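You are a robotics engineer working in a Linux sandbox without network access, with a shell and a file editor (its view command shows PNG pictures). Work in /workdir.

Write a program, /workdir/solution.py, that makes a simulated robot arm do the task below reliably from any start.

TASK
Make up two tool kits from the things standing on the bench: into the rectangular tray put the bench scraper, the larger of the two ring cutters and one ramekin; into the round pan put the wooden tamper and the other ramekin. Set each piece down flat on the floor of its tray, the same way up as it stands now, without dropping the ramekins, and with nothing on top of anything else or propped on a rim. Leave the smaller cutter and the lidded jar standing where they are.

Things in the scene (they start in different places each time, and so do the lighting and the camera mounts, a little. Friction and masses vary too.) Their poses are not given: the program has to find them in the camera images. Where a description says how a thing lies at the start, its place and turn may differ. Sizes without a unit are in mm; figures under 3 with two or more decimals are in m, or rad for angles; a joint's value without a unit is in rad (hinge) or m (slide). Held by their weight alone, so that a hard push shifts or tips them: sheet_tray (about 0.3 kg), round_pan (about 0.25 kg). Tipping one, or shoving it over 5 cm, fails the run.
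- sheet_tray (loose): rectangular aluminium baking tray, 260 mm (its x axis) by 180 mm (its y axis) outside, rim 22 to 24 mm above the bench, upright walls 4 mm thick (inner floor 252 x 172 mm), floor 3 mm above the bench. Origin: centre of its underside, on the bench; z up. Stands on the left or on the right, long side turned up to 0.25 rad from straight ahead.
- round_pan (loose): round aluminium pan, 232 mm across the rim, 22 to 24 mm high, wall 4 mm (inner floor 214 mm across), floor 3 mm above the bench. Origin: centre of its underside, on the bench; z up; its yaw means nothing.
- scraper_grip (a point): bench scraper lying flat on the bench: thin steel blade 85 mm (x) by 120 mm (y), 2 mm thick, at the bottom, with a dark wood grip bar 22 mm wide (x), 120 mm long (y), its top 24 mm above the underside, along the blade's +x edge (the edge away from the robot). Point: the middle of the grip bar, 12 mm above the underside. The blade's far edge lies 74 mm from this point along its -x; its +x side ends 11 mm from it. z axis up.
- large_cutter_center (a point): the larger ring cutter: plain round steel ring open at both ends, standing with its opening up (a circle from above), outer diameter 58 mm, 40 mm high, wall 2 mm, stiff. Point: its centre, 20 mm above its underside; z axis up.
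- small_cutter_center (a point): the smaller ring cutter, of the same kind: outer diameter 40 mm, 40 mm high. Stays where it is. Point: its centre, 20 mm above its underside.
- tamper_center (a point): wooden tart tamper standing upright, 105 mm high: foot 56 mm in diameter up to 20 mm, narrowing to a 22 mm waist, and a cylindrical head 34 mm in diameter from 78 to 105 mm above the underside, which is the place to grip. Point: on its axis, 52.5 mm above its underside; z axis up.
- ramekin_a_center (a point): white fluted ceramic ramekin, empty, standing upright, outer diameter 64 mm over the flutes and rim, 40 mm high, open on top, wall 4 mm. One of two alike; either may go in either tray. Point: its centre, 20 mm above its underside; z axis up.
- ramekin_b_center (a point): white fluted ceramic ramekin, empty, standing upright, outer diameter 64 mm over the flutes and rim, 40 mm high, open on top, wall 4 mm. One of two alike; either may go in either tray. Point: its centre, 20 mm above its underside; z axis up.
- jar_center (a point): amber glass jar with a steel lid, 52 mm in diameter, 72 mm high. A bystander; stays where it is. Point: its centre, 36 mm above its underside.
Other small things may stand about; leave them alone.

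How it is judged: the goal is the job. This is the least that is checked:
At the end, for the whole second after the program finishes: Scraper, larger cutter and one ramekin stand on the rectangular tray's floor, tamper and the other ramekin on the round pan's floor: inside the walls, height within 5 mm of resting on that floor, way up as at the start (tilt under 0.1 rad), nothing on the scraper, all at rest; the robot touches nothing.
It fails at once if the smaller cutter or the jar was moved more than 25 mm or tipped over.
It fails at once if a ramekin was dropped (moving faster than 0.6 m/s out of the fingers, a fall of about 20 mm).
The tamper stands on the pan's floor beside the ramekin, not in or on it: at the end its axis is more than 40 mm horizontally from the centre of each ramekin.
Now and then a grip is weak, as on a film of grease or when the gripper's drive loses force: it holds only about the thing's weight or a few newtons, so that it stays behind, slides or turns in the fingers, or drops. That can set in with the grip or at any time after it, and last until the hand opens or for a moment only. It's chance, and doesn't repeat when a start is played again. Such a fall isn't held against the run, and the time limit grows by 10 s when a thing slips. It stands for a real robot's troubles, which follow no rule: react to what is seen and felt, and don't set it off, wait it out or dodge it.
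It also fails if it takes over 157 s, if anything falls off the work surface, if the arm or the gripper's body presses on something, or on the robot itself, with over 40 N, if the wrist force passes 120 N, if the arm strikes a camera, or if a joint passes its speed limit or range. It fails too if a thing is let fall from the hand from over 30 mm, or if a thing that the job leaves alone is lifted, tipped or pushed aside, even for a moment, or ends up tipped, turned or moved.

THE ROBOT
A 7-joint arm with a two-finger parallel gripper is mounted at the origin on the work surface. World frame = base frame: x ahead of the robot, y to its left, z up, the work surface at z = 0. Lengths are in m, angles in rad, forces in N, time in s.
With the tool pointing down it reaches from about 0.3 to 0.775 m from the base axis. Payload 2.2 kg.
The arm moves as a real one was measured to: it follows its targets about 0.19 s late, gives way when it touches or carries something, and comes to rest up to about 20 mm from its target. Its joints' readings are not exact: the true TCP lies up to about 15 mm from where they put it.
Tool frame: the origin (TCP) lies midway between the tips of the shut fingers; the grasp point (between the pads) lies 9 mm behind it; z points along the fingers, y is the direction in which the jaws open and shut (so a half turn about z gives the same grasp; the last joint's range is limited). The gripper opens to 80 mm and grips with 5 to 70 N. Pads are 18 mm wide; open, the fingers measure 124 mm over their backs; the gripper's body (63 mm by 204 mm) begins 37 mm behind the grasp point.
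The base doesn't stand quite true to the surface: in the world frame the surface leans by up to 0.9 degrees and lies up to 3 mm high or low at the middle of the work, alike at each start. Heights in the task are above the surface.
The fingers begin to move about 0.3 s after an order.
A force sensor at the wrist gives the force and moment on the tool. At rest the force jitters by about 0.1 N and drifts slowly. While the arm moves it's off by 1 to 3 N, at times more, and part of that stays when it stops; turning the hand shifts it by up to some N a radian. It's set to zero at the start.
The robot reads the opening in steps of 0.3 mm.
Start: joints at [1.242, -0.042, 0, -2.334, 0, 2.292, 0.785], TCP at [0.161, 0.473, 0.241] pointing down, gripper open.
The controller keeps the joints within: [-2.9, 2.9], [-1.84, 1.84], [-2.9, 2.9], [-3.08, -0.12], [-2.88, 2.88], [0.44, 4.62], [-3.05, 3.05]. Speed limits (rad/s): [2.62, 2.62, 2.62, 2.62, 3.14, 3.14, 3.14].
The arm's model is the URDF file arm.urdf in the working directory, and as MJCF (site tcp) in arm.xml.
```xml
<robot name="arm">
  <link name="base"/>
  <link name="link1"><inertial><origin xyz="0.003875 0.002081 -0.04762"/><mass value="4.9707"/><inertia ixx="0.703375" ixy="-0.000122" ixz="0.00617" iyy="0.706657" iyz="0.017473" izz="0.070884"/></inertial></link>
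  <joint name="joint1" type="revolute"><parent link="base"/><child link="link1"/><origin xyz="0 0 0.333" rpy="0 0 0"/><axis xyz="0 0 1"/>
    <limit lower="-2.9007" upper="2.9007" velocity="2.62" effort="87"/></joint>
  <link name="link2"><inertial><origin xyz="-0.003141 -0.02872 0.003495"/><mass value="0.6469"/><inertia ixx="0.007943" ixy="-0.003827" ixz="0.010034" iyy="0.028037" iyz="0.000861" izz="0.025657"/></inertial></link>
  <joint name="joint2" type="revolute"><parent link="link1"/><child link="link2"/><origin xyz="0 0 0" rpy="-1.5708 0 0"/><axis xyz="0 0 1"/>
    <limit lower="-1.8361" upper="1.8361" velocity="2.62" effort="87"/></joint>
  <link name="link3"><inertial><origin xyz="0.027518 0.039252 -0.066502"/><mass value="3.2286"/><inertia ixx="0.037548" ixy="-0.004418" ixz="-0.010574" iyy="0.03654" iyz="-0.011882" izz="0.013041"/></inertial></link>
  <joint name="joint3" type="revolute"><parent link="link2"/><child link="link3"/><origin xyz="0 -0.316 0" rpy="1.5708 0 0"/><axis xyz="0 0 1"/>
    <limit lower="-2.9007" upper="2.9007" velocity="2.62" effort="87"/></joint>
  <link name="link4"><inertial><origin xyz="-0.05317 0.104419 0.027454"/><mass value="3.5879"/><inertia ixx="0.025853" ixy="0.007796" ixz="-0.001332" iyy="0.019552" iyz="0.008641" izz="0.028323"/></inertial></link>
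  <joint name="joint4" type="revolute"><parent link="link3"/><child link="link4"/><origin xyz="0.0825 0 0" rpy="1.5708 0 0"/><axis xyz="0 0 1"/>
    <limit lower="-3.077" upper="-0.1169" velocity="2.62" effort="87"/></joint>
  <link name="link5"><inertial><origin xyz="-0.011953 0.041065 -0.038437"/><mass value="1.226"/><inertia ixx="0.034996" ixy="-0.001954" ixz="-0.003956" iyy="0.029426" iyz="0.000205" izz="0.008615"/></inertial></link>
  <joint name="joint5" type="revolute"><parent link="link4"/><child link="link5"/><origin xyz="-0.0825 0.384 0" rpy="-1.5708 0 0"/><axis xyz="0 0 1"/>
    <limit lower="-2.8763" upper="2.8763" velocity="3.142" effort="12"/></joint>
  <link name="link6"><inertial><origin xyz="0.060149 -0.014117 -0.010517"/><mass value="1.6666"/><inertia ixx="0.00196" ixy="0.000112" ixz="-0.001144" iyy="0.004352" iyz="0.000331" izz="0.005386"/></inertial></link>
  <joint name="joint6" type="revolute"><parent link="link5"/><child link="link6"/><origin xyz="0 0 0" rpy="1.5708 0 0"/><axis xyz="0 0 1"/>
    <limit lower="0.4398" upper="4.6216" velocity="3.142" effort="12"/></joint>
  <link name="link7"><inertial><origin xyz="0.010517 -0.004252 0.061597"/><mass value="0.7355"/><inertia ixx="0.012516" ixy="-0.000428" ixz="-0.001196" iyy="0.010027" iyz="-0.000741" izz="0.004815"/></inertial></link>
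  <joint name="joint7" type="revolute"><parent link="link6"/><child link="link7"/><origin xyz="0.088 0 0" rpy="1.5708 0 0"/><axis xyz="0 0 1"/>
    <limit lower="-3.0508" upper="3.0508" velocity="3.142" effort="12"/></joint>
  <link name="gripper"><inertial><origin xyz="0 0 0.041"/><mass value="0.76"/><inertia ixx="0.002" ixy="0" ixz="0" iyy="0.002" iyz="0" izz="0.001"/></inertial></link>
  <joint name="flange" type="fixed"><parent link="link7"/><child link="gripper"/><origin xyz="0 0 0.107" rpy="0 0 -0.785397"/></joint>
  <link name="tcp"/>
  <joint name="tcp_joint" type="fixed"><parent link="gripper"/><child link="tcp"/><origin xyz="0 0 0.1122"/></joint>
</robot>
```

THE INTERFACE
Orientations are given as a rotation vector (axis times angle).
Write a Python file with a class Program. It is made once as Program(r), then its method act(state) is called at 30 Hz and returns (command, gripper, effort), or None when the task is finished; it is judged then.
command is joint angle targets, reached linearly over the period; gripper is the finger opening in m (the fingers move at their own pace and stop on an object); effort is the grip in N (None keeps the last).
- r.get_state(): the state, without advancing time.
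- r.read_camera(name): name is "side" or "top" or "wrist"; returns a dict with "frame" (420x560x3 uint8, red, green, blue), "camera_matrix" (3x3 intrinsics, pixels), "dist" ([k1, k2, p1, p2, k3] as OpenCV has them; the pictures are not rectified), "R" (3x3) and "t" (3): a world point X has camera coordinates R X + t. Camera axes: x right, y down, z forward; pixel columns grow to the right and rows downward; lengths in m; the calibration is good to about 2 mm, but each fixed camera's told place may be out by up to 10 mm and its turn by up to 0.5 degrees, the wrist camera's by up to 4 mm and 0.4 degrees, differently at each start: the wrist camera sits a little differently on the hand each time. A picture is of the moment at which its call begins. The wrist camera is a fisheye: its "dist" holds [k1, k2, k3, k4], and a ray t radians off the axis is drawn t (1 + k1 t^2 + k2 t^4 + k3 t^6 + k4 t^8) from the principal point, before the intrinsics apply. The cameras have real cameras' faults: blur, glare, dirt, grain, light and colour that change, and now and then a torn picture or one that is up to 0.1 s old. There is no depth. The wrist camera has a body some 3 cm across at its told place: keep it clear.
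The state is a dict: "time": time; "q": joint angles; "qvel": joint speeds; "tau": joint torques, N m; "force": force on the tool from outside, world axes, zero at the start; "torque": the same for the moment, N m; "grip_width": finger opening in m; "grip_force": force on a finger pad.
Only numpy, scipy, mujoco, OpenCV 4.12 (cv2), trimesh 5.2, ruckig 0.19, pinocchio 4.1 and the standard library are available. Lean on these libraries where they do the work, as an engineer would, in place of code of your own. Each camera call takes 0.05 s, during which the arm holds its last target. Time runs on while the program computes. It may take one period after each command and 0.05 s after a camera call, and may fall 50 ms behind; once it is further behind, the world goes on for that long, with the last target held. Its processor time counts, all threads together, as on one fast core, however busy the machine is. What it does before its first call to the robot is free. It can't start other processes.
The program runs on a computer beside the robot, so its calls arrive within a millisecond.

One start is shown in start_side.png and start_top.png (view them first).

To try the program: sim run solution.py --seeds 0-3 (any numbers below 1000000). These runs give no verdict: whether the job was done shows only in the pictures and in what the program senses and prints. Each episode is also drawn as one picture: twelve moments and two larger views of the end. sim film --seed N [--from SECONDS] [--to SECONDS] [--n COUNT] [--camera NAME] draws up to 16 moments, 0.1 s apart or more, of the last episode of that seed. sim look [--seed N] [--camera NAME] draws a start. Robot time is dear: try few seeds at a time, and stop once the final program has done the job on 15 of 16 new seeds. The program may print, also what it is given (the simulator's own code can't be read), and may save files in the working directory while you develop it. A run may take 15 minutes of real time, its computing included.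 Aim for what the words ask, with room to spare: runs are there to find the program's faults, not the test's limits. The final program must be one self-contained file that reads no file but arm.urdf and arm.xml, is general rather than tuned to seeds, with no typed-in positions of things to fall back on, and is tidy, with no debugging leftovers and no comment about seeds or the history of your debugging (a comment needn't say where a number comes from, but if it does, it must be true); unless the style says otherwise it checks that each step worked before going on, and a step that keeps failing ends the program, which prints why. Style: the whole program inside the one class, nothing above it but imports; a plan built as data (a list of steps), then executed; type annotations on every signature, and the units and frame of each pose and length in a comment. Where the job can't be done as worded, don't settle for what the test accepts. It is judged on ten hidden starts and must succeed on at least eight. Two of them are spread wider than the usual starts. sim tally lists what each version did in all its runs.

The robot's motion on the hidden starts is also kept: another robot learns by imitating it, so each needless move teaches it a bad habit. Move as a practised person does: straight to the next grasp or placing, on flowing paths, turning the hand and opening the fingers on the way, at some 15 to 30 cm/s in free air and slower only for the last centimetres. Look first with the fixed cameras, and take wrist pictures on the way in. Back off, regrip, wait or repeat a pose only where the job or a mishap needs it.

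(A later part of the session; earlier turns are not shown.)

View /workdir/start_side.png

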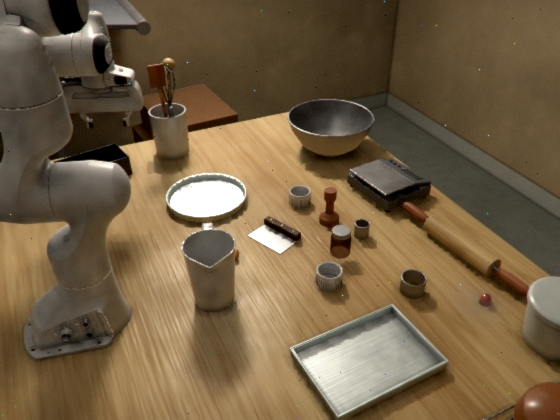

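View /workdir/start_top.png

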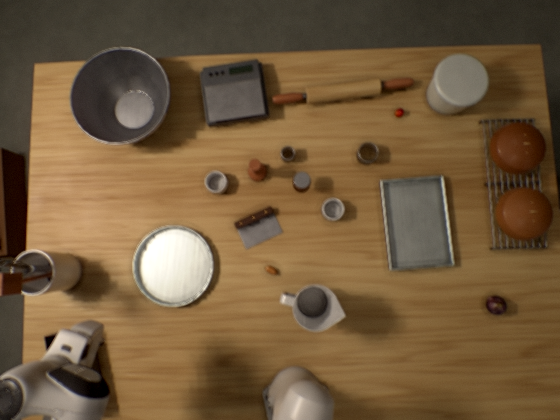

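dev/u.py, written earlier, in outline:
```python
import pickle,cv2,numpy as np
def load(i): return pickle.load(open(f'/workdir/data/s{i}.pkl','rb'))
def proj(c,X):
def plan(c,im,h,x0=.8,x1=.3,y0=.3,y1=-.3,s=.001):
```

```bash
cd /workdir/dev; cat > v5.py <<'E'
from u import *
log,pics=pickle.load(open('../data/exp.pkl','rb'))
ims=[pics[i][1]['frame'][...,::-1] for i in [5,6,7,18,24,26]]
cv2.imwrite('../pics/a.png',np.vstack([np.hstack(ims[3*j:3*j+3]) for j in range(2)]))
ims=[load(i)['wrist'][0]['frame'][280:,:,::-1] for i in range(15)]
cv2.imwrite('../pics/b.png',np.vstack([np.hstack(ims[3*j:3*j+3]) for j in range(5)]))
o=pickle.load(open('../data/poses.pkl','rb'))
d=load(0);ims=[]
for i in [0,8,12,15]:
  d=load(i);ims.append(np.vstack([plan(d[c][0],d[c][0]['frame'][...,::-1].copy(),.14,.4,.1,.15,-.2) for c in ['top','side']]))
cv2.imwrite('../pics/c.png',np.hstack(ims))
E
python3 v5.py
```

View /workdir/pics/a.png

View /workdir/pics/b.png

View /workdir/pics/c.png

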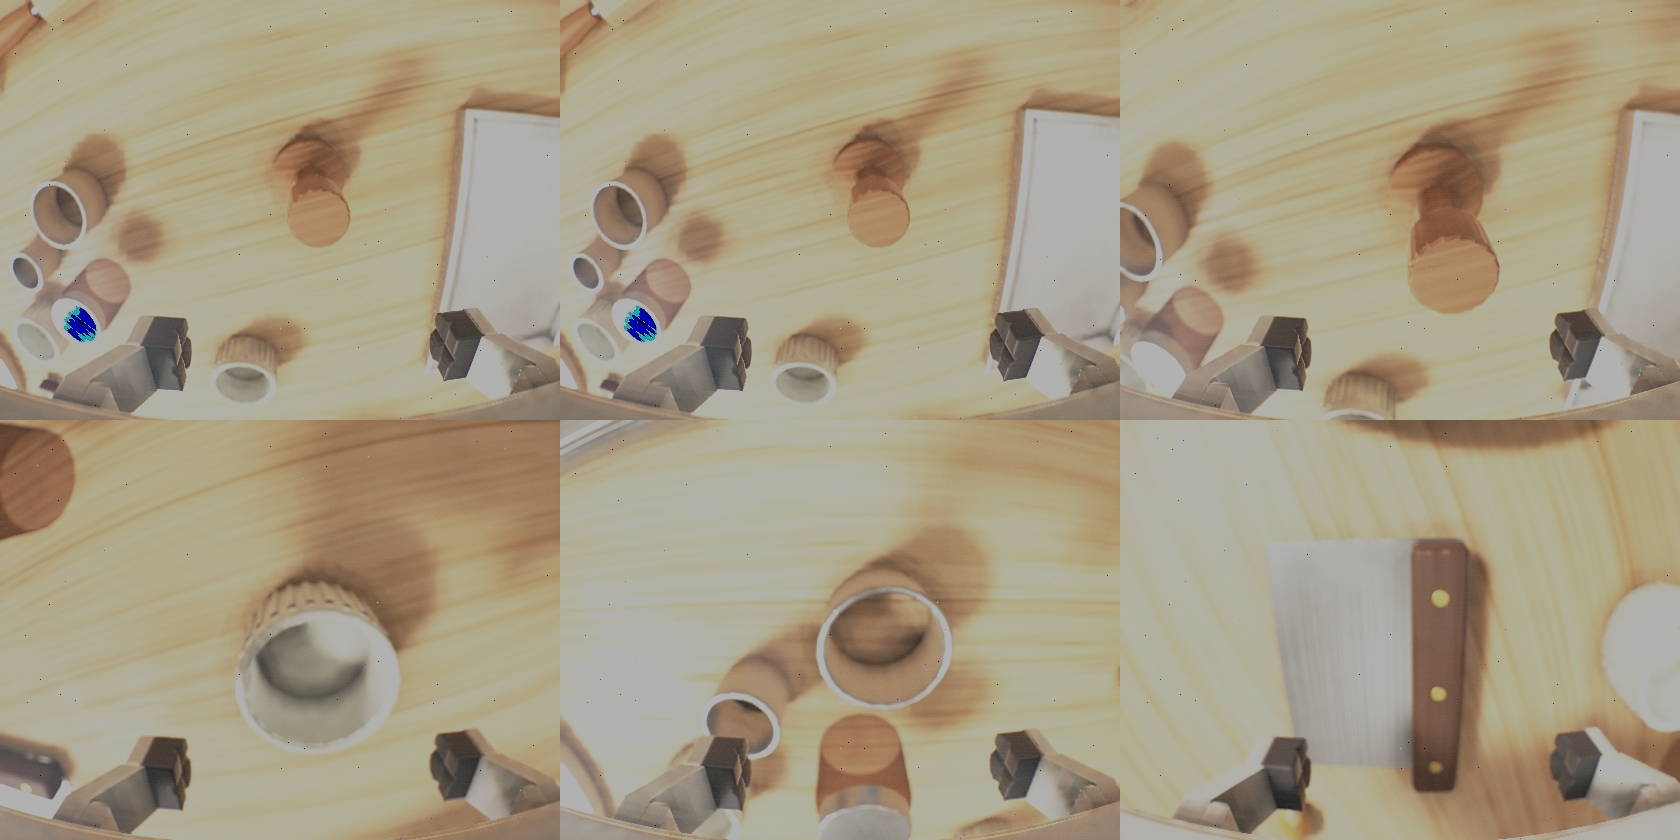

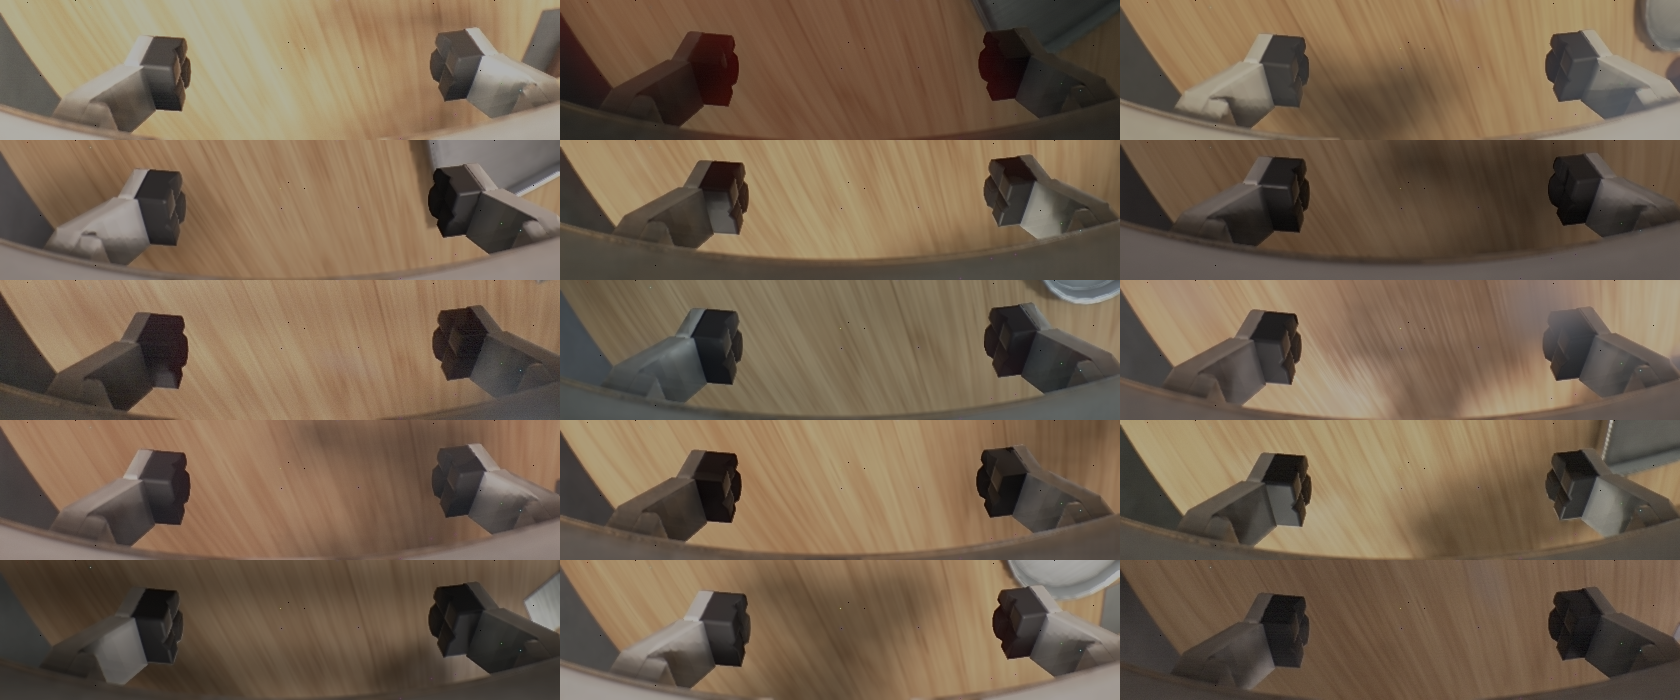

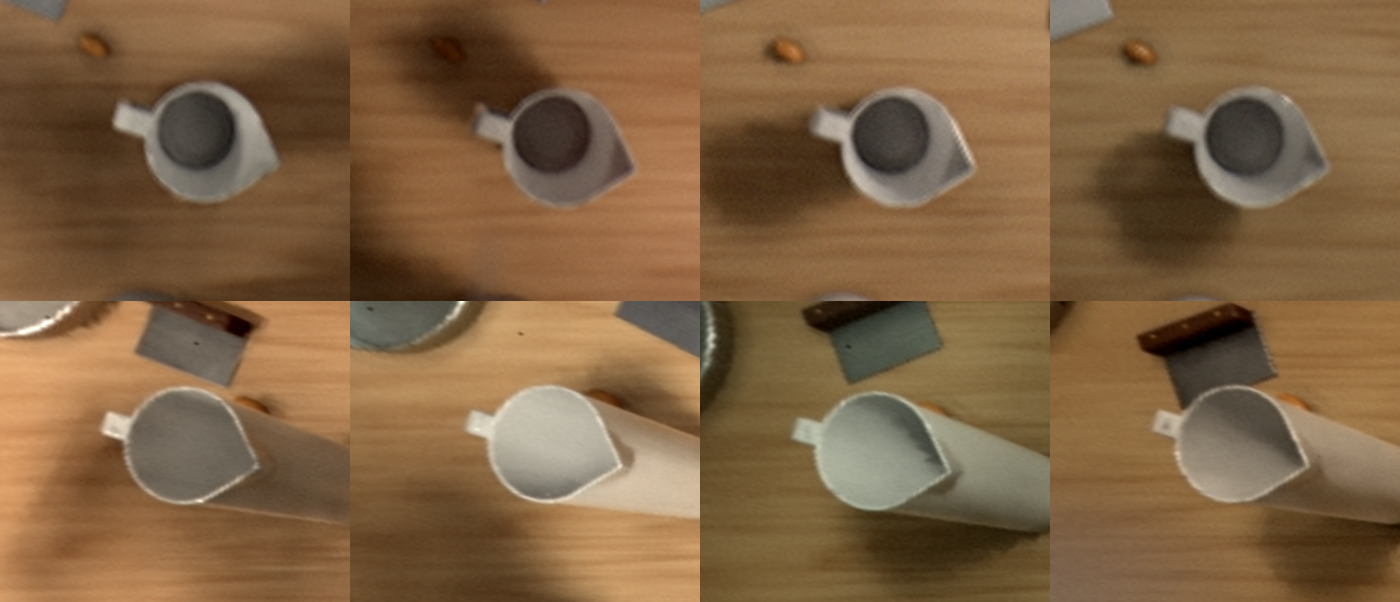

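```bash
cd /workdir; cat > solution.py <<'E'
import itertools
from collections import Counter, deque
from collections.abc import Iterator
from dataclasses import dataclass
from typing import Any

import cv2
import mujoco
import numpy as np
import ruckig
from scipy.spatial.transform import Rotation


class Program:
    """Makes up two tool kits: survey the bench, build a list of steps, carry them out.

    Units are m, rad, s and N throughout, unless a comment says px.
    Frames:
      map   the world frame as the top camera shows it, with z = 0 on the bench.
      arm   the world frame as the joint readings give it; the wrist camera shares it.
      tool  origin at the TCP, z along the fingers, y across the jaws, x towards the camera.
    A thing's pose is [x, y, z, yaw] of its underside (the scraper's: under the grip's middle).
    A hand pose is [x, y, z, yaw, lean] of the TCP: yaw is the heading of tool x, and lean is
    the turn about tool y away from pointing straight down.
    """

    @dataclass(frozen=True)
    class Kind:
        radius: float  # m, of the footprint; 0 for a thing that is not round
        height: float  # m, above the underside
        width: float = 0.0  # m, between the jaws when held
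        opening: float = 0.0  # m, between the jaws on the way down to it
        grip_z: float = 0.0  # m, TCP above the underside when held

    @dataclass
    class View:
        camera: str
        projection: np.ndarray  # 3x4, from m (map frame; wrist: arm frame) to undistorted px
        eye: np.ndarray  # m, the camera's place in the same frame
        sharp: np.ndarray  # per pixel: edge direction as cos and sin of its double angle, tint
        soft: np.ndarray  # the same blurred, for coarse searches

    @dataclass
    class Step:
        action: str  # "pick", "place" or "withdraw"
        piece: str
        anchor: str  # the thing that the wrist camera steers by
        hand: np.ndarray  # hand pose at the end of the way in, map frame
        rest: np.ndarray  # the piece's pose at that moment, map frame

    class Mishap(Exception):
        """A step did not work; the piece has to be looked for and tried again."""

    class Failure(Exception):
        """The job cannot go on."""

    KINDS = {
        "tray": Kind(0.0, 0.023),
        "pan": Kind(0.116, 0.023),
        "scraper": Kind(0.0, 0.024, 0.022, 0.044, 0.009),
        "ramekin": Kind(0.032, 0.040, 0.064, 0.080, 0.022),
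        "large cutter": Kind(0.029, 0.040, 0.058, 0.078, 0.022),
        "small cutter": Kind(0.020, 0.040),
        "tamper": Kind(0.028, 0.105, 0.034, 0.064, 0.083),
        "jar": Kind(0.026, 0.072),
    }
    ROUND_THINGS = ("ramekin 1", "ramekin 2", "tamper", "jar", "large cutter", "small cutter")
    # Footprints as (least x, greatest x, half of y), m, in the thing's own frame.
    BOXES = {"tray": (-0.130, 0.130, 0.090), "scraper": (-0.074, 0.011, 0.060)}
    FLOOR = 0.003  # m, floor of the tray and the pan above the bench
    WALL = {"tray": 0.004, "pan": 0.009}  # m, from the outline in to the floor's edge
    WALL_GAP = 0.018  # m, left between a piece and the wall
    REACH = (0.34, 0.755)  # m, comfortable distances of the TCP from the base axis
    HEADROOM = 0.025  # m, kept over and beside things passed on the way
    RELEASE = 0.014  # m, by which the jaws open to let go

    PERIOD = 1 / 30  # s
    SPEED = 0.27  # m/s, across the bench
    RISE = 0.20  # m/s, up and down in free air
    CREEP = 0.035  # m/s, while feeling for the floor
    GRIP = 35.0  # N
    LOOSE_GRIP = 5.0  # N
    TOUCH = 3.0  # N, rise in upward force that means contact
    TRIES = 4  # for each piece

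    # The arm's response, joint by joint.
    DELAY = 0.13  # s
    LAG = np.array([0.08, 0.16, 0.08, 0.16, 0.08, 0.11, 0.09])  # s, on top of the delay
    FRICTION = np.array([0.005, 0.014, 0.0, 0.016, 0.0, 0.022, 0.018])  # rad
    JOINT_LOW = np.array([-2.8, -1.75, -2.8, -3.0, -2.8, 0.55, -2.95])  # rad
    JOINT_HIGH = np.array([2.8, 1.75, 2.8, -0.5, 2.8, 4.5, 2.95])  # rad

    def __init__(self, r: Any) -> None:
        cv2.setNumThreads(1)
        self.robot = r
        self.model = mujoco.MjModel.from_xml_path("arm.xml")
        self.data = mujoco.MjData(self.model)
        self.outlines = {
            (kind, camera): self.outline(kind, camera)
            for kind in self.KINDS
            for camera in ("top", "side", "wrist")
        }
        self.undistortion: dict[str, tuple[np.ndarray, np.ndarray]] = {}

        self.poses: dict[str, np.ndarray] = {}  # of the things, map frame
        self.clutter = np.zeros((0, 4))  # columns (x, y, radius, top), m, map frame
        self.offset = np.zeros(3)  # m, arm frame minus map frame where last measured
        self.jobs: dict[str, str] = {}  # piece still to be moved -> the tray it goes into
        self.held: str | None = None

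        self.state = r.get_state()
        self.clock = self.state["time"]  # s, the time that the reference stands at
        self.joints = self.state["q"].copy()  # rad, the reference as joint angles
        self.history = deque([(self.clock, self.joints)], maxlen=12)
        self.trim = np.zeros(7)  # rad, integral of the tracking error
        self.home = self.hand_pose()  # hand pose, arm frame
        self.reference = self.home.copy()  # hand pose that the arm follows, arm frame
        self.target = self.home.copy()  # hand pose that the reference heads for, arm frame
        self.rise = self.RISE  # m/s, present limit on vertical speed
        self.opening = 0.08  # m, ordered
        self.effort = self.GRIP  # N, ordered
        self.generator = ruckig.Ruckig(5)
        self.motion = ruckig.InputParameter(5)
        self.motion.max_acceleration = [0.6, 0.6, 0.8, 3.0, 2.0]
        self.motion.max_jerk = [3.0, 3.0, 5.0, 15.0, 10.0]
        together, alone = ruckig.Synchronization.Phase, ruckig.Synchronization.No
        self.motion.per_dof_synchronization = [together, together, alone, together, together]
        self.script = self.run()

    def act(self, state: dict[str, Any]) -> tuple[np.ndarray, float, float] | None:
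        self.state = state
        try:
            next(self.script)
        except StopIteration:
            return None
        except self.Failure as reason:
            print(f"Stopped: {reason}.")
            return None
        return self.servo(), self.opening, self.effort

    # ---------------------------------------------------------------- the job

    def run(self) -> Iterator[None]:
        """Surveys, plans and executes; each yield lets one control period pass."""
        self.survey()
        nearer, farther = sorted(
            ("ramekin 1", "ramekin 2"),
            key=lambda name: self.apart(self.poses[name], self.poses["pan"]),
        )
        self.jobs = {"tamper": "pan", nearer: "pan"}
        self.jobs |= {farther: "tray", "large cutter": "tray", "scraper": "tray"}
        actions = {"pick": self.pick, "place": self.place, "withdraw": self.withdraw}
        mishaps: Counter[str] = Counter()
        plan = self.make_plan()
        yield
        while plan:
            step = plan.pop(0)
            try:
                yield from actions[step.action](step)
            except self.Mishap as reason:
                print(f"{self.clock:.1f} s, {step.action} {step.piece}: {reason}.")
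                mishaps[step.piece] += 1
                if mishaps[step.piece] >= self.TRIES:
                    raise self.Failure(f"the {step.piece} failed {self.TRIES} times") from reason
                yield from self.recover(step.piece)
                plan = self.make_plan()
                yield
        print(f"Both kits are made up after {self.clock:.1f} s.")

    def pick(self, step: Step) -> Iterator[None]:
        kind = self.kind(step.piece)
        goal = yield from self.approach(step, kind.opening)
        self.target = goal
        rest_force = self.state["force"][2]
        while self.reference[2] > goal[2] + 0.002:
            if self.state["force"][2] > rest_force + 3 * self.TOUCH:
                self.halt()
                raise self.Mishap("the fingers met something on the way down")
            yield
        self.opening, self.effort = 0.0, self.GRIP
        deadline = self.clock + 2.0
        widths = deque([np.inf], maxlen=3)
        while self.clock < deadline and (np.ptp(widths) > 0.0005 or widths[-1] > kind.width + 0.005):
            yield
            widths.append(self.state["grip_width"])
        if abs(widths[-1] - kind.width) > 0.005:
            raise self.Mishap(f"the jaws stopped at {widths[-1] * 1000:.0f} mm")
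        self.held = step.piece

    def place(self, step: Step) -> Iterator[None]:
        goal = yield from self.approach(step, 0.0)
        yield from self.set_down(goal)
        yield from self.let_go()
        self.poses[step.piece] = step.rest
        self.target[2] += 0.05
        clear = self.reference[2] + 0.012
        while self.reference[2] < clear:
            yield
        for _ in range(3):
            seen, score = self.locate(self.look("wrist"), step.piece, self.in_arm(step.rest), 0.012)
            if score > 0.3:
                self.poses[step.piece] = self.in_map(seen)
                if self.is_stowed(step.piece):
                    del self.jobs[step.piece]
                    return
            yield
        raise self.Mishap(f"it does not stand on the floor of the {step.anchor}")

    def withdraw(self, step: Step) -> Iterator[None]:
        self.target[2] = step.hand[2] + self.offset[2]
        yield from self.settle()

    def approach(self, step: Step, opening: float) -> Iterator[None]:
        """Rises, crosses and sinks in one curve, steering by wrist pictures of the anchor.

        Returns the corrected hand pose (arm frame) once the hand is lined up above it.
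        """
        seen = self.in_arm(self.poses[step.anchor])  # the anchor's pose, arm frame
        goal = self.carried_along(step.hand, self.poses[step.anchor], seen)
        to_go, heights = self.clear_heights(goal, opening)
        leave_at = heights[to_go > to_go[0] - 0.08].max() + 0.008
        fixes: list[np.ndarray] = []
        crossing = locked = False
        next_look, deadline = 0.0, self.clock + 9.0
        while self.clock < deadline:
            self.check_hold()
            left = self.apart(self.reference, goal)
            crossing = crossing or self.reference[2] > leave_at
            if crossing:
                self.target, self.opening = goal.copy(), opening
            ahead = heights[to_go <= left + 0.03].max()
            headroom = np.interp(left, [0.01, 0.04, 0.16], [0.010, self.HEADROOM, 0.045])
            self.target[2] = max(ahead + headroom, 0.0 if crossing else leave_at + 0.01)

            error = self.hand_pose() - goal
            if locked and np.hypot(*error[:2]) < 0.004 and np.abs(error[3:]).max() < 0.05:
                return goal
            if crossing and left < 0.14 and self.clock >= next_look:
                next_look = self.clock + 0.17
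                reach = 0.012 if locked else 0.036
                fix, score = self.locate(self.look("wrist"), step.anchor, seen, reach)
                if score > 0.3:
                    fixes.append(fix)
                    seen = np.median(fixes[-3:], axis=0)
                    agree = np.linalg.norm(np.array(fixes[-3:])[:, :3] - seen[:3], axis=1) < 0.004
                    locked = len(fixes) >= 3 and agree.sum() >= 2
                    goal = self.carried_along(step.hand, self.poses[step.anchor], seen)
                    if locked:
                        self.offset = seen[:3] - self.poses[step.anchor][:3]
            yield
        if self.held:
            raise self.Failure(f"could not line the {self.held} up with the {step.anchor}")
        raise self.Mishap("the wrist camera did not find it")

    def set_down(self, goal: np.ndarray) -> Iterator[None]:
        """Lowers the held piece to the hand pose `goal` (arm frame) until the floor is felt."""
        self.target = goal - [0, 0, 0.015, 0, 0]
        forces = [self.state["force"][2]]
        limit = self.TOUCH
        deadline = self.clock + 5.0
        while self.clock < deadline:
            above = self.reference[2] - goal[2]
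            self.rise = np.interp(above, [0.016, 0.05], [self.CREEP, self.RISE])
            yield
            self.check_hold()
            forces.append(self.state["force"][2])
            if forces[-1] - np.median(forces) > limit:
                if self.hand_pose()[2] < goal[2] + 0.008 or self.effort == self.LOOSE_GRIP:
                    break
                # An early touch: the piece has shifted in the jaws, so let the floor push it back.
                self.effort, limit = self.LOOSE_GRIP, 5 * self.TOUCH
        self.halt()

    def let_go(self) -> Iterator[None]:
        self.held = None
        width = self.state["grip_width"]
        self.opening, self.effort = min(width + self.RELEASE, 0.08), self.GRIP
        deadline = self.clock + 2.0
        while self.state["grip_width"] < min(width + 0.006, 0.078):
            if self.clock > deadline:
                raise self.Failure("the jaws do not open")
            yield

    def check_hold(self) -> None:
        if self.held and self.state["grip_width"] < self.kind(self.held).width - 0.008:
            self.poses[self.held][:2] = self.in_map(self.hand_pose()[:4])[:2]
            self.held = None
            raise self.Mishap("it slipped out of the jaws")

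    def recover(self, piece: str) -> Iterator[None]:
        """Finds a piece again from above the place where it was last known to be."""
        self.target = self.reference.copy()
        self.target[2] = max(self.reference[2], 0.19)
        self.opening, self.effort, self.rise = self.kind(piece).opening, self.GRIP, self.RISE
        yield from self.settle()
        for _ in range(3):
            seen, score = self.search(self.look("wrist"), piece)
            if score > 0.3:
                self.poses[piece] = self.in_map(seen)
                if self.is_stowed(piece):
                    del self.jobs[piece]
                return
            yield
        raise self.Failure(f"the {piece} is not to be seen standing upright")

    def is_stowed(self, piece: str) -> bool:
        """Whether the map has the piece on its tray's floor, clear of the other pieces."""
        pose, tray = self.poses[piece], self.jobs[piece]
        edge = self.footprint(piece, pose)
        inside = self.distance(tray, self.poses[tray], edge).max() < 0.003 - self.WALL[tray]
        others = [name for name in self.poses if name not in (piece, tray)]
        clear = all(self.distance(name, self.poses[name], edge).min() > -0.003 for name in others)
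        return inside and clear and abs(pose[2] - self.FLOOR) < 0.012

    # ---------------------------------------------------------------- planning

    def make_plan(self) -> list[Step]:
        """A pick and a place for each piece still to be moved, then the hand's withdrawal."""
        slots = self.lay_out("pan") | self.lay_out("tray")
        poses, hand = dict(self.poses), self.reference
        waiting, plan = list(self.jobs), []
        while waiting:
            # The order of the jobs holds, but a hemmed-in piece waits for its neighbours to go.
            tries = []
            for piece in waiting:
                tries.append(self.plan_transfer(piece, slots[piece], poses, hand))
                if tries[-1][0] > 0.008:
                    break
            room, steps = max(tries, key=lambda option: option[0])
            piece, hand = steps[1].piece, steps[1].hand
            if room < -0.002:
                raise self.Failure(f"there is no room for the hand at the {piece}")
            poses[piece] = slots[piece]
            waiting.remove(piece)
            plan += steps
        above = np.r_[hand[:2], max(hand[2], 0.13), hand[3:]]
        return plan + [self.Step("withdraw", "", "", above, above[:4])]

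    def lay_out(self, tray: str) -> dict[str, np.ndarray]:
        """Poses (map frame) for the pieces bound for a tray: well apart, in reach, and near."""
        pieces = [piece for piece, bound_for in self.jobs.items() if bound_for == tray]
        slots = [self.slots_along_wall(piece, tray) for piece in pieces]
        settled = [name for name in self.poses if name not in (*self.jobs, "tray", "pan")]
        cost = np.zeros([len(options) for options in slots])
        for i, (piece, options) in enumerate(zip(pieces, slots)):
            edges = self.footprint(piece, options)
            radius = np.hypot(*options[:, :2].T)
            own = 5 * self.apart(options, self.poses[piece])
            own += 300 * np.abs(radius - np.clip(radius, *self.REACH))
            for name in settled:
                own += self.crowding(self.distance(name, self.poses[name], edges).min(-1) / 2)
            cost += np.expand_dims(own, [k for k in range(len(pieces)) if k != i])
            for j in range(i + 1, len(pieces)):
                gaps = np.array([self.distance(pieces[j], slot, edges).min(-1) for slot in slots[j]])
                rest = [k for k in range(len(pieces)) if k not in (i, j)]
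                cost += np.expand_dims(self.crowding(gaps.T / 2), rest)
        best = np.unravel_index(cost.argmin(), cost.shape)
        return {piece: options[k] for piece, options, k in zip(pieces, slots, best)}

    def slots_along_wall(self, piece: str, tray: str) -> np.ndarray:
        """Poses (map frame) that keep the piece WALL_GAP from the tray's wall."""
        radius = self.kind(piece).radius
        inset = self.WALL[tray] + self.WALL_GAP + radius
        if tray == "pan":
            local = self.arc(self.KINDS["pan"].radius - inset - 0.004, 0.0)[:, :2]
        else:
            back, front, half = self.BOXES["tray"]
            x0, x1, y = self.BOXES.get(piece, (0.0, 0.0, 0.0))
            xs = np.linspace(back + inset - x0, front - inset - x1, 13)
            ys = np.linspace(-1, 1, 7) * (half - inset - y)
            local = np.vstack([self.grid(xs, ys[[0, -1]]), self.grid(xs[[0, -1]], ys[1:-1])])
        pose = self.poses[tray]
        xy = pose[:2] + self.turned(local, pose[3])
        return np.c_[xy, np.full((len(xy), 2), [self.FLOOR, pose[3]])]

    def plan_transfer(
        self, piece: str, slot: np.ndarray, poses: dict[str, np.ndarray], hand: np.ndarray
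    ) -> tuple[float, list[Step]]:
        """The least room round the hand (m) and the two steps that take a piece to its slot.

        `slot`, `poses` and the hand pose `hand` that the transfer starts from: map frame.
        """
        kind, pose = self.kind(piece), poses[piece]
        if kind.radius:
            grasps = self.grid([0.0], np.radians(np.arange(-180, 180, 10)), [0.0])
        else:
            grasps = self.grid(np.arange(-4, 5) * 0.01, [-np.pi / 2, np.pi / 2], [0.0, -0.4, 0.4])
        shift, yaw, lean = grasps.T  # along the piece's y, from its x, about the jaws' axis
        columns = self.columns({name: at for name, at in poses.items() if name != piece})
        hands, rooms, costs = [], [], []
        for at, opening in ((pose, kind.opening), (slot, kind.width + self.RELEASE)):
            xy = at[:2] + self.turned(np.c_[0 * shift, shift], at[3])
            bearing = np.arctan2(xy[:, 1], xy[:, 0])
            twist = self.wrapped(at[3] + yaw - bearing)
            z = at[2] + kind.grip_z + 0.008 * np.abs(lean)
            hands.append(np.c_[xy, z, bearing + twist, lean])
            beside, above = self.gaps(hands[-1], self.hand_points(opening), columns)
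            rooms.append(np.maximum(beside, above).min((1, 2)))
            costs.append(self.crowding(rooms[-1]) + 0.3 * np.abs(twist) + 99 * (np.abs(twist) > 2.1))
        costs[0] += 0.4 * np.abs(hands[0][:, 3] - hand[3]) + 40 * np.abs(shift) + 5 * np.abs(lean)
        cost = costs[0][:, None] + costs[1] + 0.4 * np.abs(hands[0][:, 3, None] - hands[1][:, 3])
        if not kind.radius:
            cost[~np.eye(len(grasps), dtype=bool)] = np.inf
        i, j = np.unravel_index(cost.argmin(), cost.shape)
        return min(rooms[0][i], rooms[1][j]), [
            self.Step("pick", piece, piece, hands[0][i], pose),
            self.Step("place", piece, self.jobs[piece], hands[1][j], slot),
        ]

    def clear_heights(self, goal: np.ndarray, opening: float) -> tuple[np.ndarray, np.ndarray]:
        """Along the line to the hand pose `goal` (arm frame): the distance still to go, and the
        TCP height (arm frame) at which the hand or its load would graze something."""
        path = np.linspace(self.reference, goal, 20)
        hands = path - np.r_[self.offset, 0, 0]
        hands[:, 2] = 0.0
        points = self.hand_points(max(opening, self.state["grip_width"]))
        if self.held:
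            kind = self.kind(self.held)
            spread = (kind.radius, kind.radius) if kind.radius else (0.08, 0.074)
            load = self.grid(*(np.linspace(-s, s, 5) for s in spread), [kind.grip_z])
            points = np.vstack([points, load])
        columns = self.columns({name: at for name, at in self.poses.items() if name != self.held})
        beside, above = self.gaps(hands, points, columns)
        heights = np.where(beside < self.HEADROOM, -above, points[:, 2].max()).max((1, 2))
        return self.apart(path, goal), heights + self.offset[2]

    def hand_points(self, opening: float) -> np.ndarray:
        """Points (m, tool frame) over the undersides of the fingers, the body and the camera."""
        inner, sides = min(opening, 0.08) / 2, np.array([[1], [-1]])
        return np.vstack([
            self.grid([-0.009, 0.009], (sides * (inner + np.array([0, 0.015]))).ravel(), [0.0]),
            self.grid([-0.011, 0.011], sides[:, 0] * (inner + 0.022), [-0.018]),
            self.grid([-0.032, 0.0, 0.032], np.linspace(-0.102, 0.102, 11), [-0.046]),
            self.grid([0.05, 0.09], [-0.026, 0.011], [-0.073]),
        ])

    def columns(self, poses: dict[str, np.ndarray]) -> np.ndarray:
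        """The things and the clutter as upright cylinders (x, y, radius, top), m, map frame."""
        columns = [self.clutter]
        for name, pose in poses.items():
            kind = self.kind(name)
            if name in self.WALL:
                xy, radius = self.footprint(name, pose), 0.006
            elif name == "scraper":
                bar = self.grid([0.0], np.linspace(-0.05, 0.05, 7))
                xy, radius = pose[:2] + self.turned(bar, pose[3]), 0.013
            else:
                xy, radius = pose[None, :2], kind.radius
            columns.append(np.c_[xy, np.full((len(xy), 2), [radius, pose[2] + kind.height])])
        return np.vstack(columns)

    def gaps(
        self, hands: np.ndarray, points: np.ndarray, columns: np.ndarray
    ) -> tuple[np.ndarray, np.ndarray]:
        """How far (m) tool-frame points are beside and above nearby columns, for hand poses in
        the map frame. Both results are indexed [hand, point, column]."""
        near = self.apart(columns[:, None], hands).min(1)
        columns = columns[near <= max(0.17, near.min())].astype(np.float32)
        world = hands[:, None, :3] + points @ self.orientation(hands).transpose(0, 2, 1)
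        x, y, z = world.astype(np.float32).transpose(2, 0, 1)[..., None]
        beside = np.sqrt((x - columns[:, 0]) ** 2 + (y - columns[:, 1]) ** 2) - columns[:, 2]
        return beside, z - columns[:, 3]

    @staticmethod
    def crowding(room: np.ndarray) -> np.ndarray:
        """The cost of having only so much room (m)."""
        return (np.maximum(0.022 - room, 0.0) / 0.006) ** 2

    # ---------------------------------------------------------------- seeing

    def survey(self) -> None:
        """Fills the map from the two fixed cameras."""
        top, side = self.look("top", 3), self.look("side", 3)
        xs = np.arange(0.26, 0.80, 0.012)
        shifts = []
        for name, half, turn in (("tray", 0.56, 0.4), ("pan", 0.56, 0.0), ("scraper", 0.36, 0.9)):
            yaws = np.arange(-turn, turn + 0.01, 0.2)
            options = self.grid(xs, np.arange(-half, half, 0.012), [0.0], yaws)
            rough = options[self.match(top, name, options, soft=True).argmax()]
            self.poses[name], score = self.fit(top, name, rough, 0.012)
            if score < 0.45:
                raise self.Failure(f"the top camera does not show the {name}")
            shifts.append(self.fit(side, name, self.poses[name], 0.036)[0] - self.poses[name])
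        shift = np.median(shifts, axis=0) * [1, 1, 0, 0]  # the side camera's world minus the map
        self.offset = shift[:3] / 2
        self.find_round_things(top, side, shift)
        self.find_clutter(top, side, shift)

    def find_round_things(self, top: View, side: View, shift: np.ndarray) -> None:
        """Gives each round thing the spot that makes the best whole without overlaps."""
        xs, ys = np.arange(0.30, 0.80, 0.005), np.arange(-0.38, 0.38, 0.005)
        spots = self.grid(xs, ys, [0.0], [0.0])
        free = np.all([self.distance(*item, spots) > 0.012 for item in self.poses.items()], axis=0)
        peaks = {}
        for kind in {self.kind_name(name) for name in self.ROUND_THINGS}:
            from_top, from_side = np.zeros((2, len(xs), len(ys)), np.float32)
            from_top.flat[free] = self.match(top, kind, spots[free])
            from_side.flat[free] = self.match(side, kind, spots[free] + shift)
            both = from_top + cv2.dilate(from_side, np.ones((3, 3)))
            found = np.flatnonzero(both == cv2.dilate(both, np.ones((7, 7))))
            found = found[np.argsort(-both.flat[found])[:6]]
            peaks[kind] = np.c_[spots[found], both.flat[found]]
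        options = np.array([peaks[self.kind_name(name)] for name in self.ROUND_THINGS])
        things = np.arange(len(options))
        wholes = options[things, self.grid(*[np.arange(6)] * len(things))]
        total = wholes[..., 4].sum(1)
        for (i, one), (j, other) in itertools.combinations(enumerate(self.ROUND_THINGS), 2):
            least = self.kind(one).radius + self.kind(other).radius - 0.008
            total[self.apart(wholes[:, i], wholes[:, j]) < least] = -np.inf
        for name, choice in zip(self.ROUND_THINGS, wholes[total.argmax()]):
            if choice[4] < 0.8:
                raise self.Failure(f"the fixed cameras do not show the {name}")
            self.poses[name] = self.fit(top, name, choice[:4], 0.004)[0]

    def find_clutter(self, top: View, side: View, shift: np.ndarray) -> None:
        """Marks as taken the space that looks pale in both views and is no known thing's."""
        cells = self.grid(np.arange(0.2, 0.9, 0.02), np.arange(-0.64, 0.64, 0.02))
        for name, pose in self.poses.items():
            cells = cells[self.distance(name, pose, cells) > 0.03]
        tops = np.zeros(len(cells))
        for z in np.arange(0.02, 0.19, 0.02):
            taken = np.ones(len(cells), bool)
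            for view, moved in ((top, cells), (side, cells + shift[:2])):
                u, v, w = view.projection @ np.c_[moved, np.full((len(cells), 2), [z, 1.0])].T
                pixels = np.c_[u / w, v / w].astype(np.float32)[None]
                taken &= cv2.remap(view.soft, pixels, None, cv2.INTER_LINEAR)[0, :, 2] > 0.5
            tops[taken & (tops > z - 0.05)] = z
        self.clutter = np.c_[cells, np.full(len(cells), 0.014), tops][tops > 0]

    def look(self, camera: str, shots: int = 1) -> View:
        """Takes pictures and reduces their median to edge directions and tint."""
        pictures = [self.robot.read_camera(camera) for _ in range(shots)]
        picture, size = pictures[0], pictures[0]["frame"].shape[1::-1]
        matrix = picture["camera_matrix"].copy()
        if camera == "wrist":
            matrix[[0, 1], [0, 1]] *= 0.85
        if camera not in self.undistortion:
            lens = cv2.fisheye if camera == "wrist" else cv2
            self.undistortion[camera] = lens.initUndistortRectifyMap(
                picture["camera_matrix"], picture["dist"], np.eye(3), matrix, size, cv2.CV_16SC2
            )
        if shots > 1:
            frames = [p["frame"] / np.float32(p["frame"].mean()) for p in pictures]
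            frame = np.median(frames, axis=0) * np.float32(picture["frame"].mean())
        else:
            frame = cv2.medianBlur(picture["frame"], 3)
        frame = cv2.remap(
            frame, *self.undistortion[camera], cv2.INTER_LINEAR, borderMode=cv2.BORDER_REPLICATE
        )
        # Logarithms make the channels (brightness, blueness, redness) blind to the light's colour.
        logs = cv2.log(cv2.GaussianBlur(frame.astype(np.float32), (5, 5), 0.8) + 12)
        channels = cv2.transform(logs, np.float32([[0.3, 0.5, 0.2], [-1, 0, 1], [2, -2, 0]]))
        gx, gy = cv2.Sobel(channels, -1, 1, 0), cv2.Sobel(channels, -1, 0, 1)
        xx, yy, xy = (cv2.transform(g, np.ones((1, 3))) for g in (gx * gx, gy * gy, gx * gy))
        energy = xx + yy
        energy += 9 * np.median(energy[::6, ::6]) + 1e-4
        tint = np.zeros_like(energy)  # +1: paler than the bench round about, -1: redder
        if camera != "wrist":
            pale = channels[..., 1] - 0.7 * channels[..., 2]
            small = cv2.resize(pale, None, fx=0.25, fy=0.25, interpolation=cv2.INTER_AREA)
            bench = cv2.medianBlur(np.clip(small * 60 + 200, 0, 255).astype(np.uint8), 21)
            tint = np.tanh((pale - (cv2.resize(bench.astype(np.float32), size) - 200) / 60) / 0.3)
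        sharp = cv2.merge([(xx - yy) / energy, 2 * xy / energy, tint])
        soft = cv2.blur(sharp, (5, 5) if camera == "wrist" else (3, 3))
        projection = (matrix @ np.c_[picture["R"], picture["t"]]).astype(np.float32)
        return self.View(camera, projection, -picture["R"].T @ picture["t"], sharp, soft)

    def match(self, view: View, name: str, poses: np.ndarray, soft: bool = False) -> np.ndarray:
        """How well the thing's outline fits the view at each pose (the view's frame)."""
        if len(poses) > 2000:
            parts = np.array_split(poses, len(poses) // 2000 + 1)
            return np.concatenate([self.match(view, name, part, soft) for part in parts])
        edges, patches = self.outlines[self.kind_name(name), view.camera]
        yaw = poses[:, 3]
        if self.kind(name).radius:
            yaw = np.arctan2(view.eye[1] - poses[:, 1], view.eye[0] - poses[:, 0])
        frames = np.zeros((len(poses), 4, 4), np.float32)
        frames[:, 0, 0] = frames[:, 1, 1] = np.cos(yaw)
        frames[:, 1, 0], frames[:, 0, 1] = np.sin(yaw), -np.sin(yaw)
        frames[:, 2, 2] = frames[:, 3, 3] = 1.0
        frames[:, :3, 3] = poses[:, :3]
        to_pixels = np.ascontiguousarray((view.projection @ frames).transpose(1, 0, 2))
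        points = np.vstack([edges[:, :3], patches[:, :3]])
        u, v, depth = to_pixels @ np.c_[points, np.ones(len(points), np.float32)].T
        u, v, n = u / depth, v / depth, len(edges)
        du, dv, dw = to_pixels[..., :3] @ edges[:, 3:].T
        du, dv = du - u[:, :n] * dw, dv - v[:, :n] * dw
        found = cv2.remap(view.soft if soft else view.sharp, u, v, cv2.INTER_LINEAR)
        along = found[:, :n, 0] * (dv * dv - du * du) - found[:, :n, 1] * 2 * du * dv
        return (along / (du * du + dv * dv + 1e-9)).mean(1) + 0.5 * found[:, n:, 2] @ patches[:, 3]

    def fit(self, view: View, name: str, guess: np.ndarray, reach: float) -> tuple[np.ndarray, float]:
        """The best pose (the view's frame) within `reach` m of a guess at its height; its score."""
        yaws = np.zeros(1) if self.kind(name).radius else np.arange(-2, 3) * 0.05
        steps = np.arange(-reach, reach + 1e-6, 0.004)
        pose = guess
        for scale in (1.0, 0.4, 0.16):
            options = pose + scale * self.grid(steps, steps, [0.0], yaws)
            scores = self.match(view, name, options)
            pose, steps = options[scores.argmax()], np.arange(-2, 3) * 0.004
        return pose, scores.max()

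    def locate(self, view: View, name: str, guess: np.ndarray, reach: float) -> tuple[np.ndarray, float]:
        """The best pose (arm frame) in a wrist view, height included, within `reach` m of a
        guess, and its score."""
        kind = self.kind(name)
        ray = guess[:3] + [0, 0, kind.height] - view.eye
        # Heights are tried along the line of sight, where they change only the apparent size.
        axes = np.array([[1, 0, 0, 0], [0, 1, 0, 0], [*(ray / ray[2]), 0], [0, 0, 0, 1]])
        steps = np.arange(-reach, reach + 1e-6, 0.003)
        heights = [-0.012, 0.0, 0.012] if reach > 0.02 else [-0.005, 0.0, 0.005]
        options = guess + self.grid(steps, steps, heights, [0.0]) @ axes
        starts = options[np.argsort(-self.match(view, name, options, soft=True))[:4]]
        moves = self.grid([-1, 0, 1], [-1, 0, 1], [-3, 0, 3], [0] if kind.radius else [-12, 0, 12])
        for size in (0.0016, 0.0012, 0.0008, 0.0005, 0.0003):
            options = starts[:, None] + size * moves @ axes
            scores = self.match(view, name, options.reshape(-1, 4), soft=size > 0.001)
            starts = options[np.arange(len(starts)), scores.reshape(len(starts), -1).argmax(1)]
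        return options.reshape(-1, 4)[scores.argmax()], scores.max()

    def search(self, view: View, piece: str) -> tuple[np.ndarray, float]:
        """Like `locate`, but widely round the piece's last known place, away from other things."""
        steps = np.arange(-0.15, 0.15, 0.004 if self.kind(piece).radius else 0.006)
        yaws = [0.0] if self.kind(piece).radius else np.arange(-1.2, 1.21, 0.12)
        options = self.poses[piece] * [1, 1, 0, 1] + self.grid(steps, steps, [0.0], yaws)
        for name in self.ROUND_THINGS:
            if name != piece:
                options = options[self.apart(options, self.poses[name]) > 0.03]
        options = self.in_arm(options)
        best = options[np.argsort(-self.match(view, piece, options, soft=True))[:6]]
        return max((self.locate(view, piece, guess, 0.006) for guess in best), key=lambda x: x[1])

    def outline(self, name: str, camera: str) -> tuple[np.ndarray, np.ndarray]:
        """What a camera sees of a kind of thing, m, in the thing's frame (a round thing's x axis
        points at the camera): edges as (point, tangent) and patches as (point, tint weight)."""
        arc, line, box = self.arc, self.line, self.box
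        radius, height = self.KINDS[name].radius, self.KINDS[name].height
        side, wrist = camera == "side", camera == "wrist"

        def flanks(r: float, low: float, high: float) -> list[np.ndarray]:
            return [line((0, y, low), (0, y, high), 4) for y in (-r, r)]

        wall = flanks(radius, 0.0, min(height, 0.06)) + [arc(radius, 0.0, 8, 1.3)] if side else []
        if name == "ramekin":
            edges = [arc(0.032, height, 36), arc(0.028, height)] if wrist else [arc(0.032, height)]
            edges += wall
            patches = [(arc(0.026, height, 12), 0.7), (arc(0.01, height, 4), 0.3)]
            patches += [] if side else [(arc(0.04, height, 12), -0.3)]
        elif name.endswith("cutter"):
            blur = 0.0 if wrist else 0.001
            edges = [arc(radius + blur, height), arc(radius - 0.002 - blur, height, 20), *wall]
            patches = [(arc(radius - 0.001, height, 16), 0.8), (arc(radius / 3, height, 4), -0.3)]
            patches += [(arc(radius + 0.008, height, 12), -0.3)]
        elif name == "jar":
            edges = [arc(0.024, height), *wall]
            patches = [(arc(0.016, height, 8), 0.5 if side else 1.0)]
            patches += [(arc(radius, 0.03, 6, 0.8) if side else arc(0.032, height, 12), -0.5)]
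        elif name == "tamper":
            edges = [arc(0.017, height, 32 if wrist else 12), arc(radius, 0.0, 12, 1.3)]
            if side:
                edges += flanks(0.017, 0.078, height) + flanks(0.011, 0.04, 0.07)
                edges += flanks(radius, 0.0, 0.02)
            else:
                edges += [arc(radius, 0.02, 12, 2.0)]
            patches = [(line((0, 0, 0.02), (0, 0, height)), -0.6), (arc(0.022, 0.02, 6, 1.8), -0.4)]
        elif name == "scraper":
            edges = [box(-0.011, 0.011, 0.06, height, 0.012)]
            edges += [line((-0.074, -0.06, 0.002), (-0.074, 0.06, 0.002))]
            edges += [line((-0.074, y, 0.002), (-0.015, y, 0.002), 5) for y in (-0.06, 0.06)]
            patches = [(line((0, -0.055, height), (0, 0.055, height)), -0.4)]
            patches += [(box(-0.066, -0.03, 0.05, 0.002, 0.03), 0.6)]
        else:

            def rim(out: float, step: float) -> np.ndarray:
                if name == "pan":
                    return arc(radius + out, height, int(2 * np.pi * radius / step))
                return box(-0.13 - out, 0.13 + out, 0.09 + out, height, step)

            edges = [rim(0.0, 0.018)] + ([rim(-0.004, 0.024)] if wrist else [])
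            patches = [(rim(-0.008, 0.04), 0.5), (rim(0.01, 0.04), -0.5)]
        weighted = [np.c_[p[:, :3], np.full(len(p), weight / len(p))] for p, weight in patches]
        return np.float32(np.vstack(edges)), np.float32(np.vstack(weighted)[: 0 if wrist else None])

    # ---------------------------------------------------------------- moving

    def servo(self) -> np.ndarray:
        """Advances the reference towards the target; returns joint targets (rad) that track it."""
        now = self.robot.get_state()
        dt = min(max(now["time"] - self.clock, self.PERIOD), 3 * self.PERIOD)
        self.clock = now["time"]
        way = np.abs(self.target[:2] - self.reference[:2]) + 0.003
        across = self.SPEED * np.maximum(way / np.linalg.norm(way), 0.2)
        self.motion.max_velocity = [*across, self.rise, 1.3, 0.8]
        self.motion.current_position, self.motion.target_position = self.reference, self.target
        path = ruckig.Trajectory(5)
        self.generator.calculate(self.motion, path)
        position, self.motion.current_velocity, self.motion.current_acceleration = path.at_time(dt)
        self.reference = np.array(position)

        joints = self.solve(self.reference, self.joints)
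        speed, self.joints = (joints - self.joints) / dt, joints
        self.history.append((self.clock, joints))
        times, past = map(np.array, zip(*self.history))
        error = [np.interp(self.clock - self.DELAY, times, q) for q in past.T] - now["q"]
        self.trim = np.clip(self.trim + 3.0 * self.PERIOD * error, -0.04, 0.04)
        lead = self.LAG * speed + self.FRICTION * np.tanh(speed / 0.04)
        return np.clip(joints + lead + 0.7 * error + self.trim, self.JOINT_LOW, self.JOINT_HIGH)

    def halt(self) -> None:
        """Stops the descent at the height that the hand has reached."""
        self.reference[2] = self.hand_pose()[2]
        self.target, self.rise = self.reference.copy(), self.RISE
        self.motion.current_velocity = self.motion.current_acceleration = [0.0] * 5
        self.joints = self.solve(self.reference, self.joints)
        self.history = deque([(self.clock, self.joints)], maxlen=12)

    def settle(self) -> Iterator[None]:
        deadline = self.clock + 6.0
        while np.abs(self.hand_pose() - self.target)[:3].max() > 0.004 and self.clock < deadline:
            yield

    def forward(self, joints: np.ndarray) -> tuple[np.ndarray, np.ndarray]:
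        """The TCP's place (m) and rotation matrix, arm frame, for joint angles (rad)."""
        self.data.qpos[:] = joints
        mujoco.mj_kinematics(self.model, self.data)
        return self.data.site("tcp").xpos.copy(), self.data.site("tcp").xmat.reshape(3, 3).copy()

    def hand_pose(self) -> np.ndarray:
        """The hand pose as read, arm frame."""
        place, axes = self.forward(self.state["q"])
        bearing = np.arctan2(place[1], place[0])
        twist = self.wrapped(np.arctan2(axes[0, 1], -axes[1, 1]) - bearing)
        return np.r_[place, bearing + twist, np.arctan2(axes[2, 0], -axes[2, 2])]

    def solve(self, hand: np.ndarray, joints: np.ndarray) -> np.ndarray:
        """Joint angles (rad) near `joints` for a hand pose (arm frame); joint 3 is left as it is."""
        wanted, jacobian = self.orientation(hand), np.zeros((6, 7))
        for _ in range(3):
            place, axes = self.forward(joints)
            mujoco.mj_comPos(self.model, self.data)
            mujoco.mj_jacSite(self.model, self.data, jacobian[:3], jacobian[3:], 0)
            jacobian[:, 2] = 0.0
            error = np.r_[hand[:3] - place, cv2.Rodrigues(wanted @ axes.T)[0].ravel()]
            change = jacobian.T @ np.linalg.solve(jacobian @ jacobian.T + 3e-4 * np.eye(6), error)
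            joints = np.clip(joints + change, self.JOINT_LOW, self.JOINT_HIGH)
        return joints

    # ---------------------------------------------------------------- geometry

    @staticmethod
    def kind_name(name: str) -> str:
        return name.rstrip(" 12")

    def kind(self, name: str) -> Kind:
        return self.KINDS[self.kind_name(name)]

    def in_arm(self, pose: np.ndarray) -> np.ndarray:
        """A thing's pose taken from the map frame to the arm frame."""
        return pose + np.r_[self.offset, 0.0]

    def in_map(self, pose: np.ndarray) -> np.ndarray:
        """A thing's pose taken from the arm frame to the map frame."""
        return pose - np.r_[self.offset, 0.0]

    def carried_along(self, hand: np.ndarray, before: np.ndarray, after: np.ndarray) -> np.ndarray:
        """The hand pose that is to the thing's pose `after` as `hand` is to `before`."""
        turn = after[3] - before[3]
        xy = after[:2] + self.turned(hand[:2] - before[:2], turn)
        return np.r_[xy, hand[2] + after[2] - before[2], hand[3] + turn, hand[4]]

    def footprint(self, name: str, poses: np.ndarray) -> np.ndarray:
        """Points (x, y), m, round a thing's footprint at one or more poses, in their frame."""
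        radius = self.kind(name).radius
        local = self.arc(radius, 0.0, 36) if radius else self.box(*self.BOXES[name], 0.0, 0.02)
        return poses[..., None, :2] + self.turned(local[:, :2], poses[..., None, 3])

    def distance(self, name: str, pose: np.ndarray, points: np.ndarray) -> np.ndarray:
        """How far (m) points lie outside a thing's footprint, both in one frame; inside: < 0."""
        if self.kind(name).radius:
            return self.apart(points, pose) - self.kind(name).radius
        back, front, half = self.BOXES[name]
        x, y = np.moveaxis(self.turned(points[..., :2] - pose[:2], -pose[3]), -1, 0)
        return np.maximum.reduce([back - x, x - front, np.abs(y) - half])

    @staticmethod
    def orientation(hands: np.ndarray) -> np.ndarray:
        """Tool-to-world rotation matrices of one or more hand poses."""
        turn = Rotation.from_euler("ZY", hands[..., 3:] * [1, -1])
        return turn.as_matrix() * [1, -1, -1]

    @staticmethod
    def apart(a: np.ndarray, b: np.ndarray) -> np.ndarray:
        """Horizontal distance (m) between poses or points of one frame."""
        return np.hypot(a[..., 0] - b[..., 0], a[..., 1] - b[..., 1])

    @staticmethod
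    def turned(xy: np.ndarray, angle: float | np.ndarray) -> np.ndarray:
        x, y, cos, sin = xy[..., 0], xy[..., 1], np.cos(angle), np.sin(angle)
        return np.stack([cos * x - sin * y, sin * x + cos * y], axis=-1)

    @staticmethod
    def wrapped(angle: float | np.ndarray) -> float | np.ndarray:
        return (angle + np.pi) % (2 * np.pi) - np.pi

    @staticmethod
    def grid(*axes: np.ndarray | list[float]) -> np.ndarray:
        """Every combination of the values, one to a row."""
        return np.stack(np.meshgrid(*axes, indexing="ij"), axis=-1).reshape(-1, len(axes))

    @staticmethod
    def arc(radius: float, z: float, count: int = 24, half: float = np.pi) -> np.ndarray:
        """Rows (point, tangent), m, on a level arc reaching `half` rad to each side of +x."""
        angle = ((np.arange(count) + 0.5) / count * 2 - 1) * half
        cos, sin = np.cos(angle), np.sin(angle)
        return np.c_[radius * cos, radius * sin, np.full(count, z), -sin, cos, np.zeros(count)]

    @staticmethod
    def line(start: tuple[float, ...], end: tuple[float, ...], count: int = 8) -> np.ndarray:
        """Rows (point, tangent), m, along a straight line."""
        span = np.subtract(end, start)
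        points = start + (np.arange(count)[:, None] + 0.5) / count * span
        return np.c_[points, np.tile(span / np.linalg.norm(span), (count, 1))]

    def box(self, back: float, front: float, half: float, z: float, step: float) -> np.ndarray:
        """Rows (point, tangent), m, about `step` apart round a level rectangle."""
        corners = [(back, -half, z), (front, -half, z), (front, half, z), (back, half, z)]
        return np.vstack([
            self.line(a, b, int(np.ceil(np.linalg.norm(np.subtract(a, b)) / step)))
            for a, b in zip(corners, corners[1:] + corners[:1])
        ])
E
cat > dev/off.py <<'E'
import sys,os,time;sys.path.insert(0,'/workdir');os.chdir('/workdir')
from u import *
from solution import Program
np.set_printoptions(precision=3,suppress=True,linewidth=200)
class Fake:
    def __init__(s,d): s.d=d;s.k={}
    def get_state(s): return s.d['state']
    def read_camera(s,n): s.k[n]=s.k.get(n,-1)+1;return s.d[n][s.k[n]%len(s.d[n])]
def draw(p,plan):
    im=np.full((450,640,3),255,'u1');P=lambda x:(int(320-x[1]*500),int(500-x[0]*550*500/550))
    for c in p.columns(p.poses): cv2.circle(im,P(c),int(c[2]*500),(int(255-c[3]*1400),)*2+(200,),-1)
    for s in plan[:-1]:
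        pts=s.hand[:3]+p.hand_points(p.kind(s.piece).opening)@p.orientation(s.hand).T
        col=tuple(int(x) for x in np.random.RandomState(len(s.piece)+ord(s.piece[-1])).randint(0,220,3))
        for x in pts: cv2.circle(im,P(x),1,col,-1)
        cv2.polylines(im,[np.array([P(x) for x in p.footprint(s.piece,s.rest)])],True,col)
    return im
if __name__=='__main__':
  old=pickle.load(open('data/poses.pkl','rb'));ims=[]
  for i in range(16):
    p=Program(Fake(load(i)));t=time.process_time();p.survey();t1=time.process_time()
    dev=max(min(p.apart(v,o) for k,o in old[i].items() if k.rstrip('2').replace('_',' ')==p.kind_name(n)) for n,v in p.poses.items())
    p.survey=lambda:None
    rooms=[];f=p.plan_transfer
    def g(*a): r=f(*a);rooms.append((a[0][:3],round(float(r[0])*1000)));return r
    p.plan_transfer=g;next(p.script);t2=time.process_time()
    print(i,'%.2f %.2f dev %.3f'%(t1-t,t2-t1,dev),rooms,len(p.clutter));ims.append(draw(p,p.make_plan()))
  cv2.imwrite('pics/a.png',np.vstack([np.hstack(ims[3*j:3*j+3]) for j in range(4)]))
E
cd dev; OMP_NUM_THREADS=1 OPENBLAS_NUM_THREADS=1 python3 off.py
```

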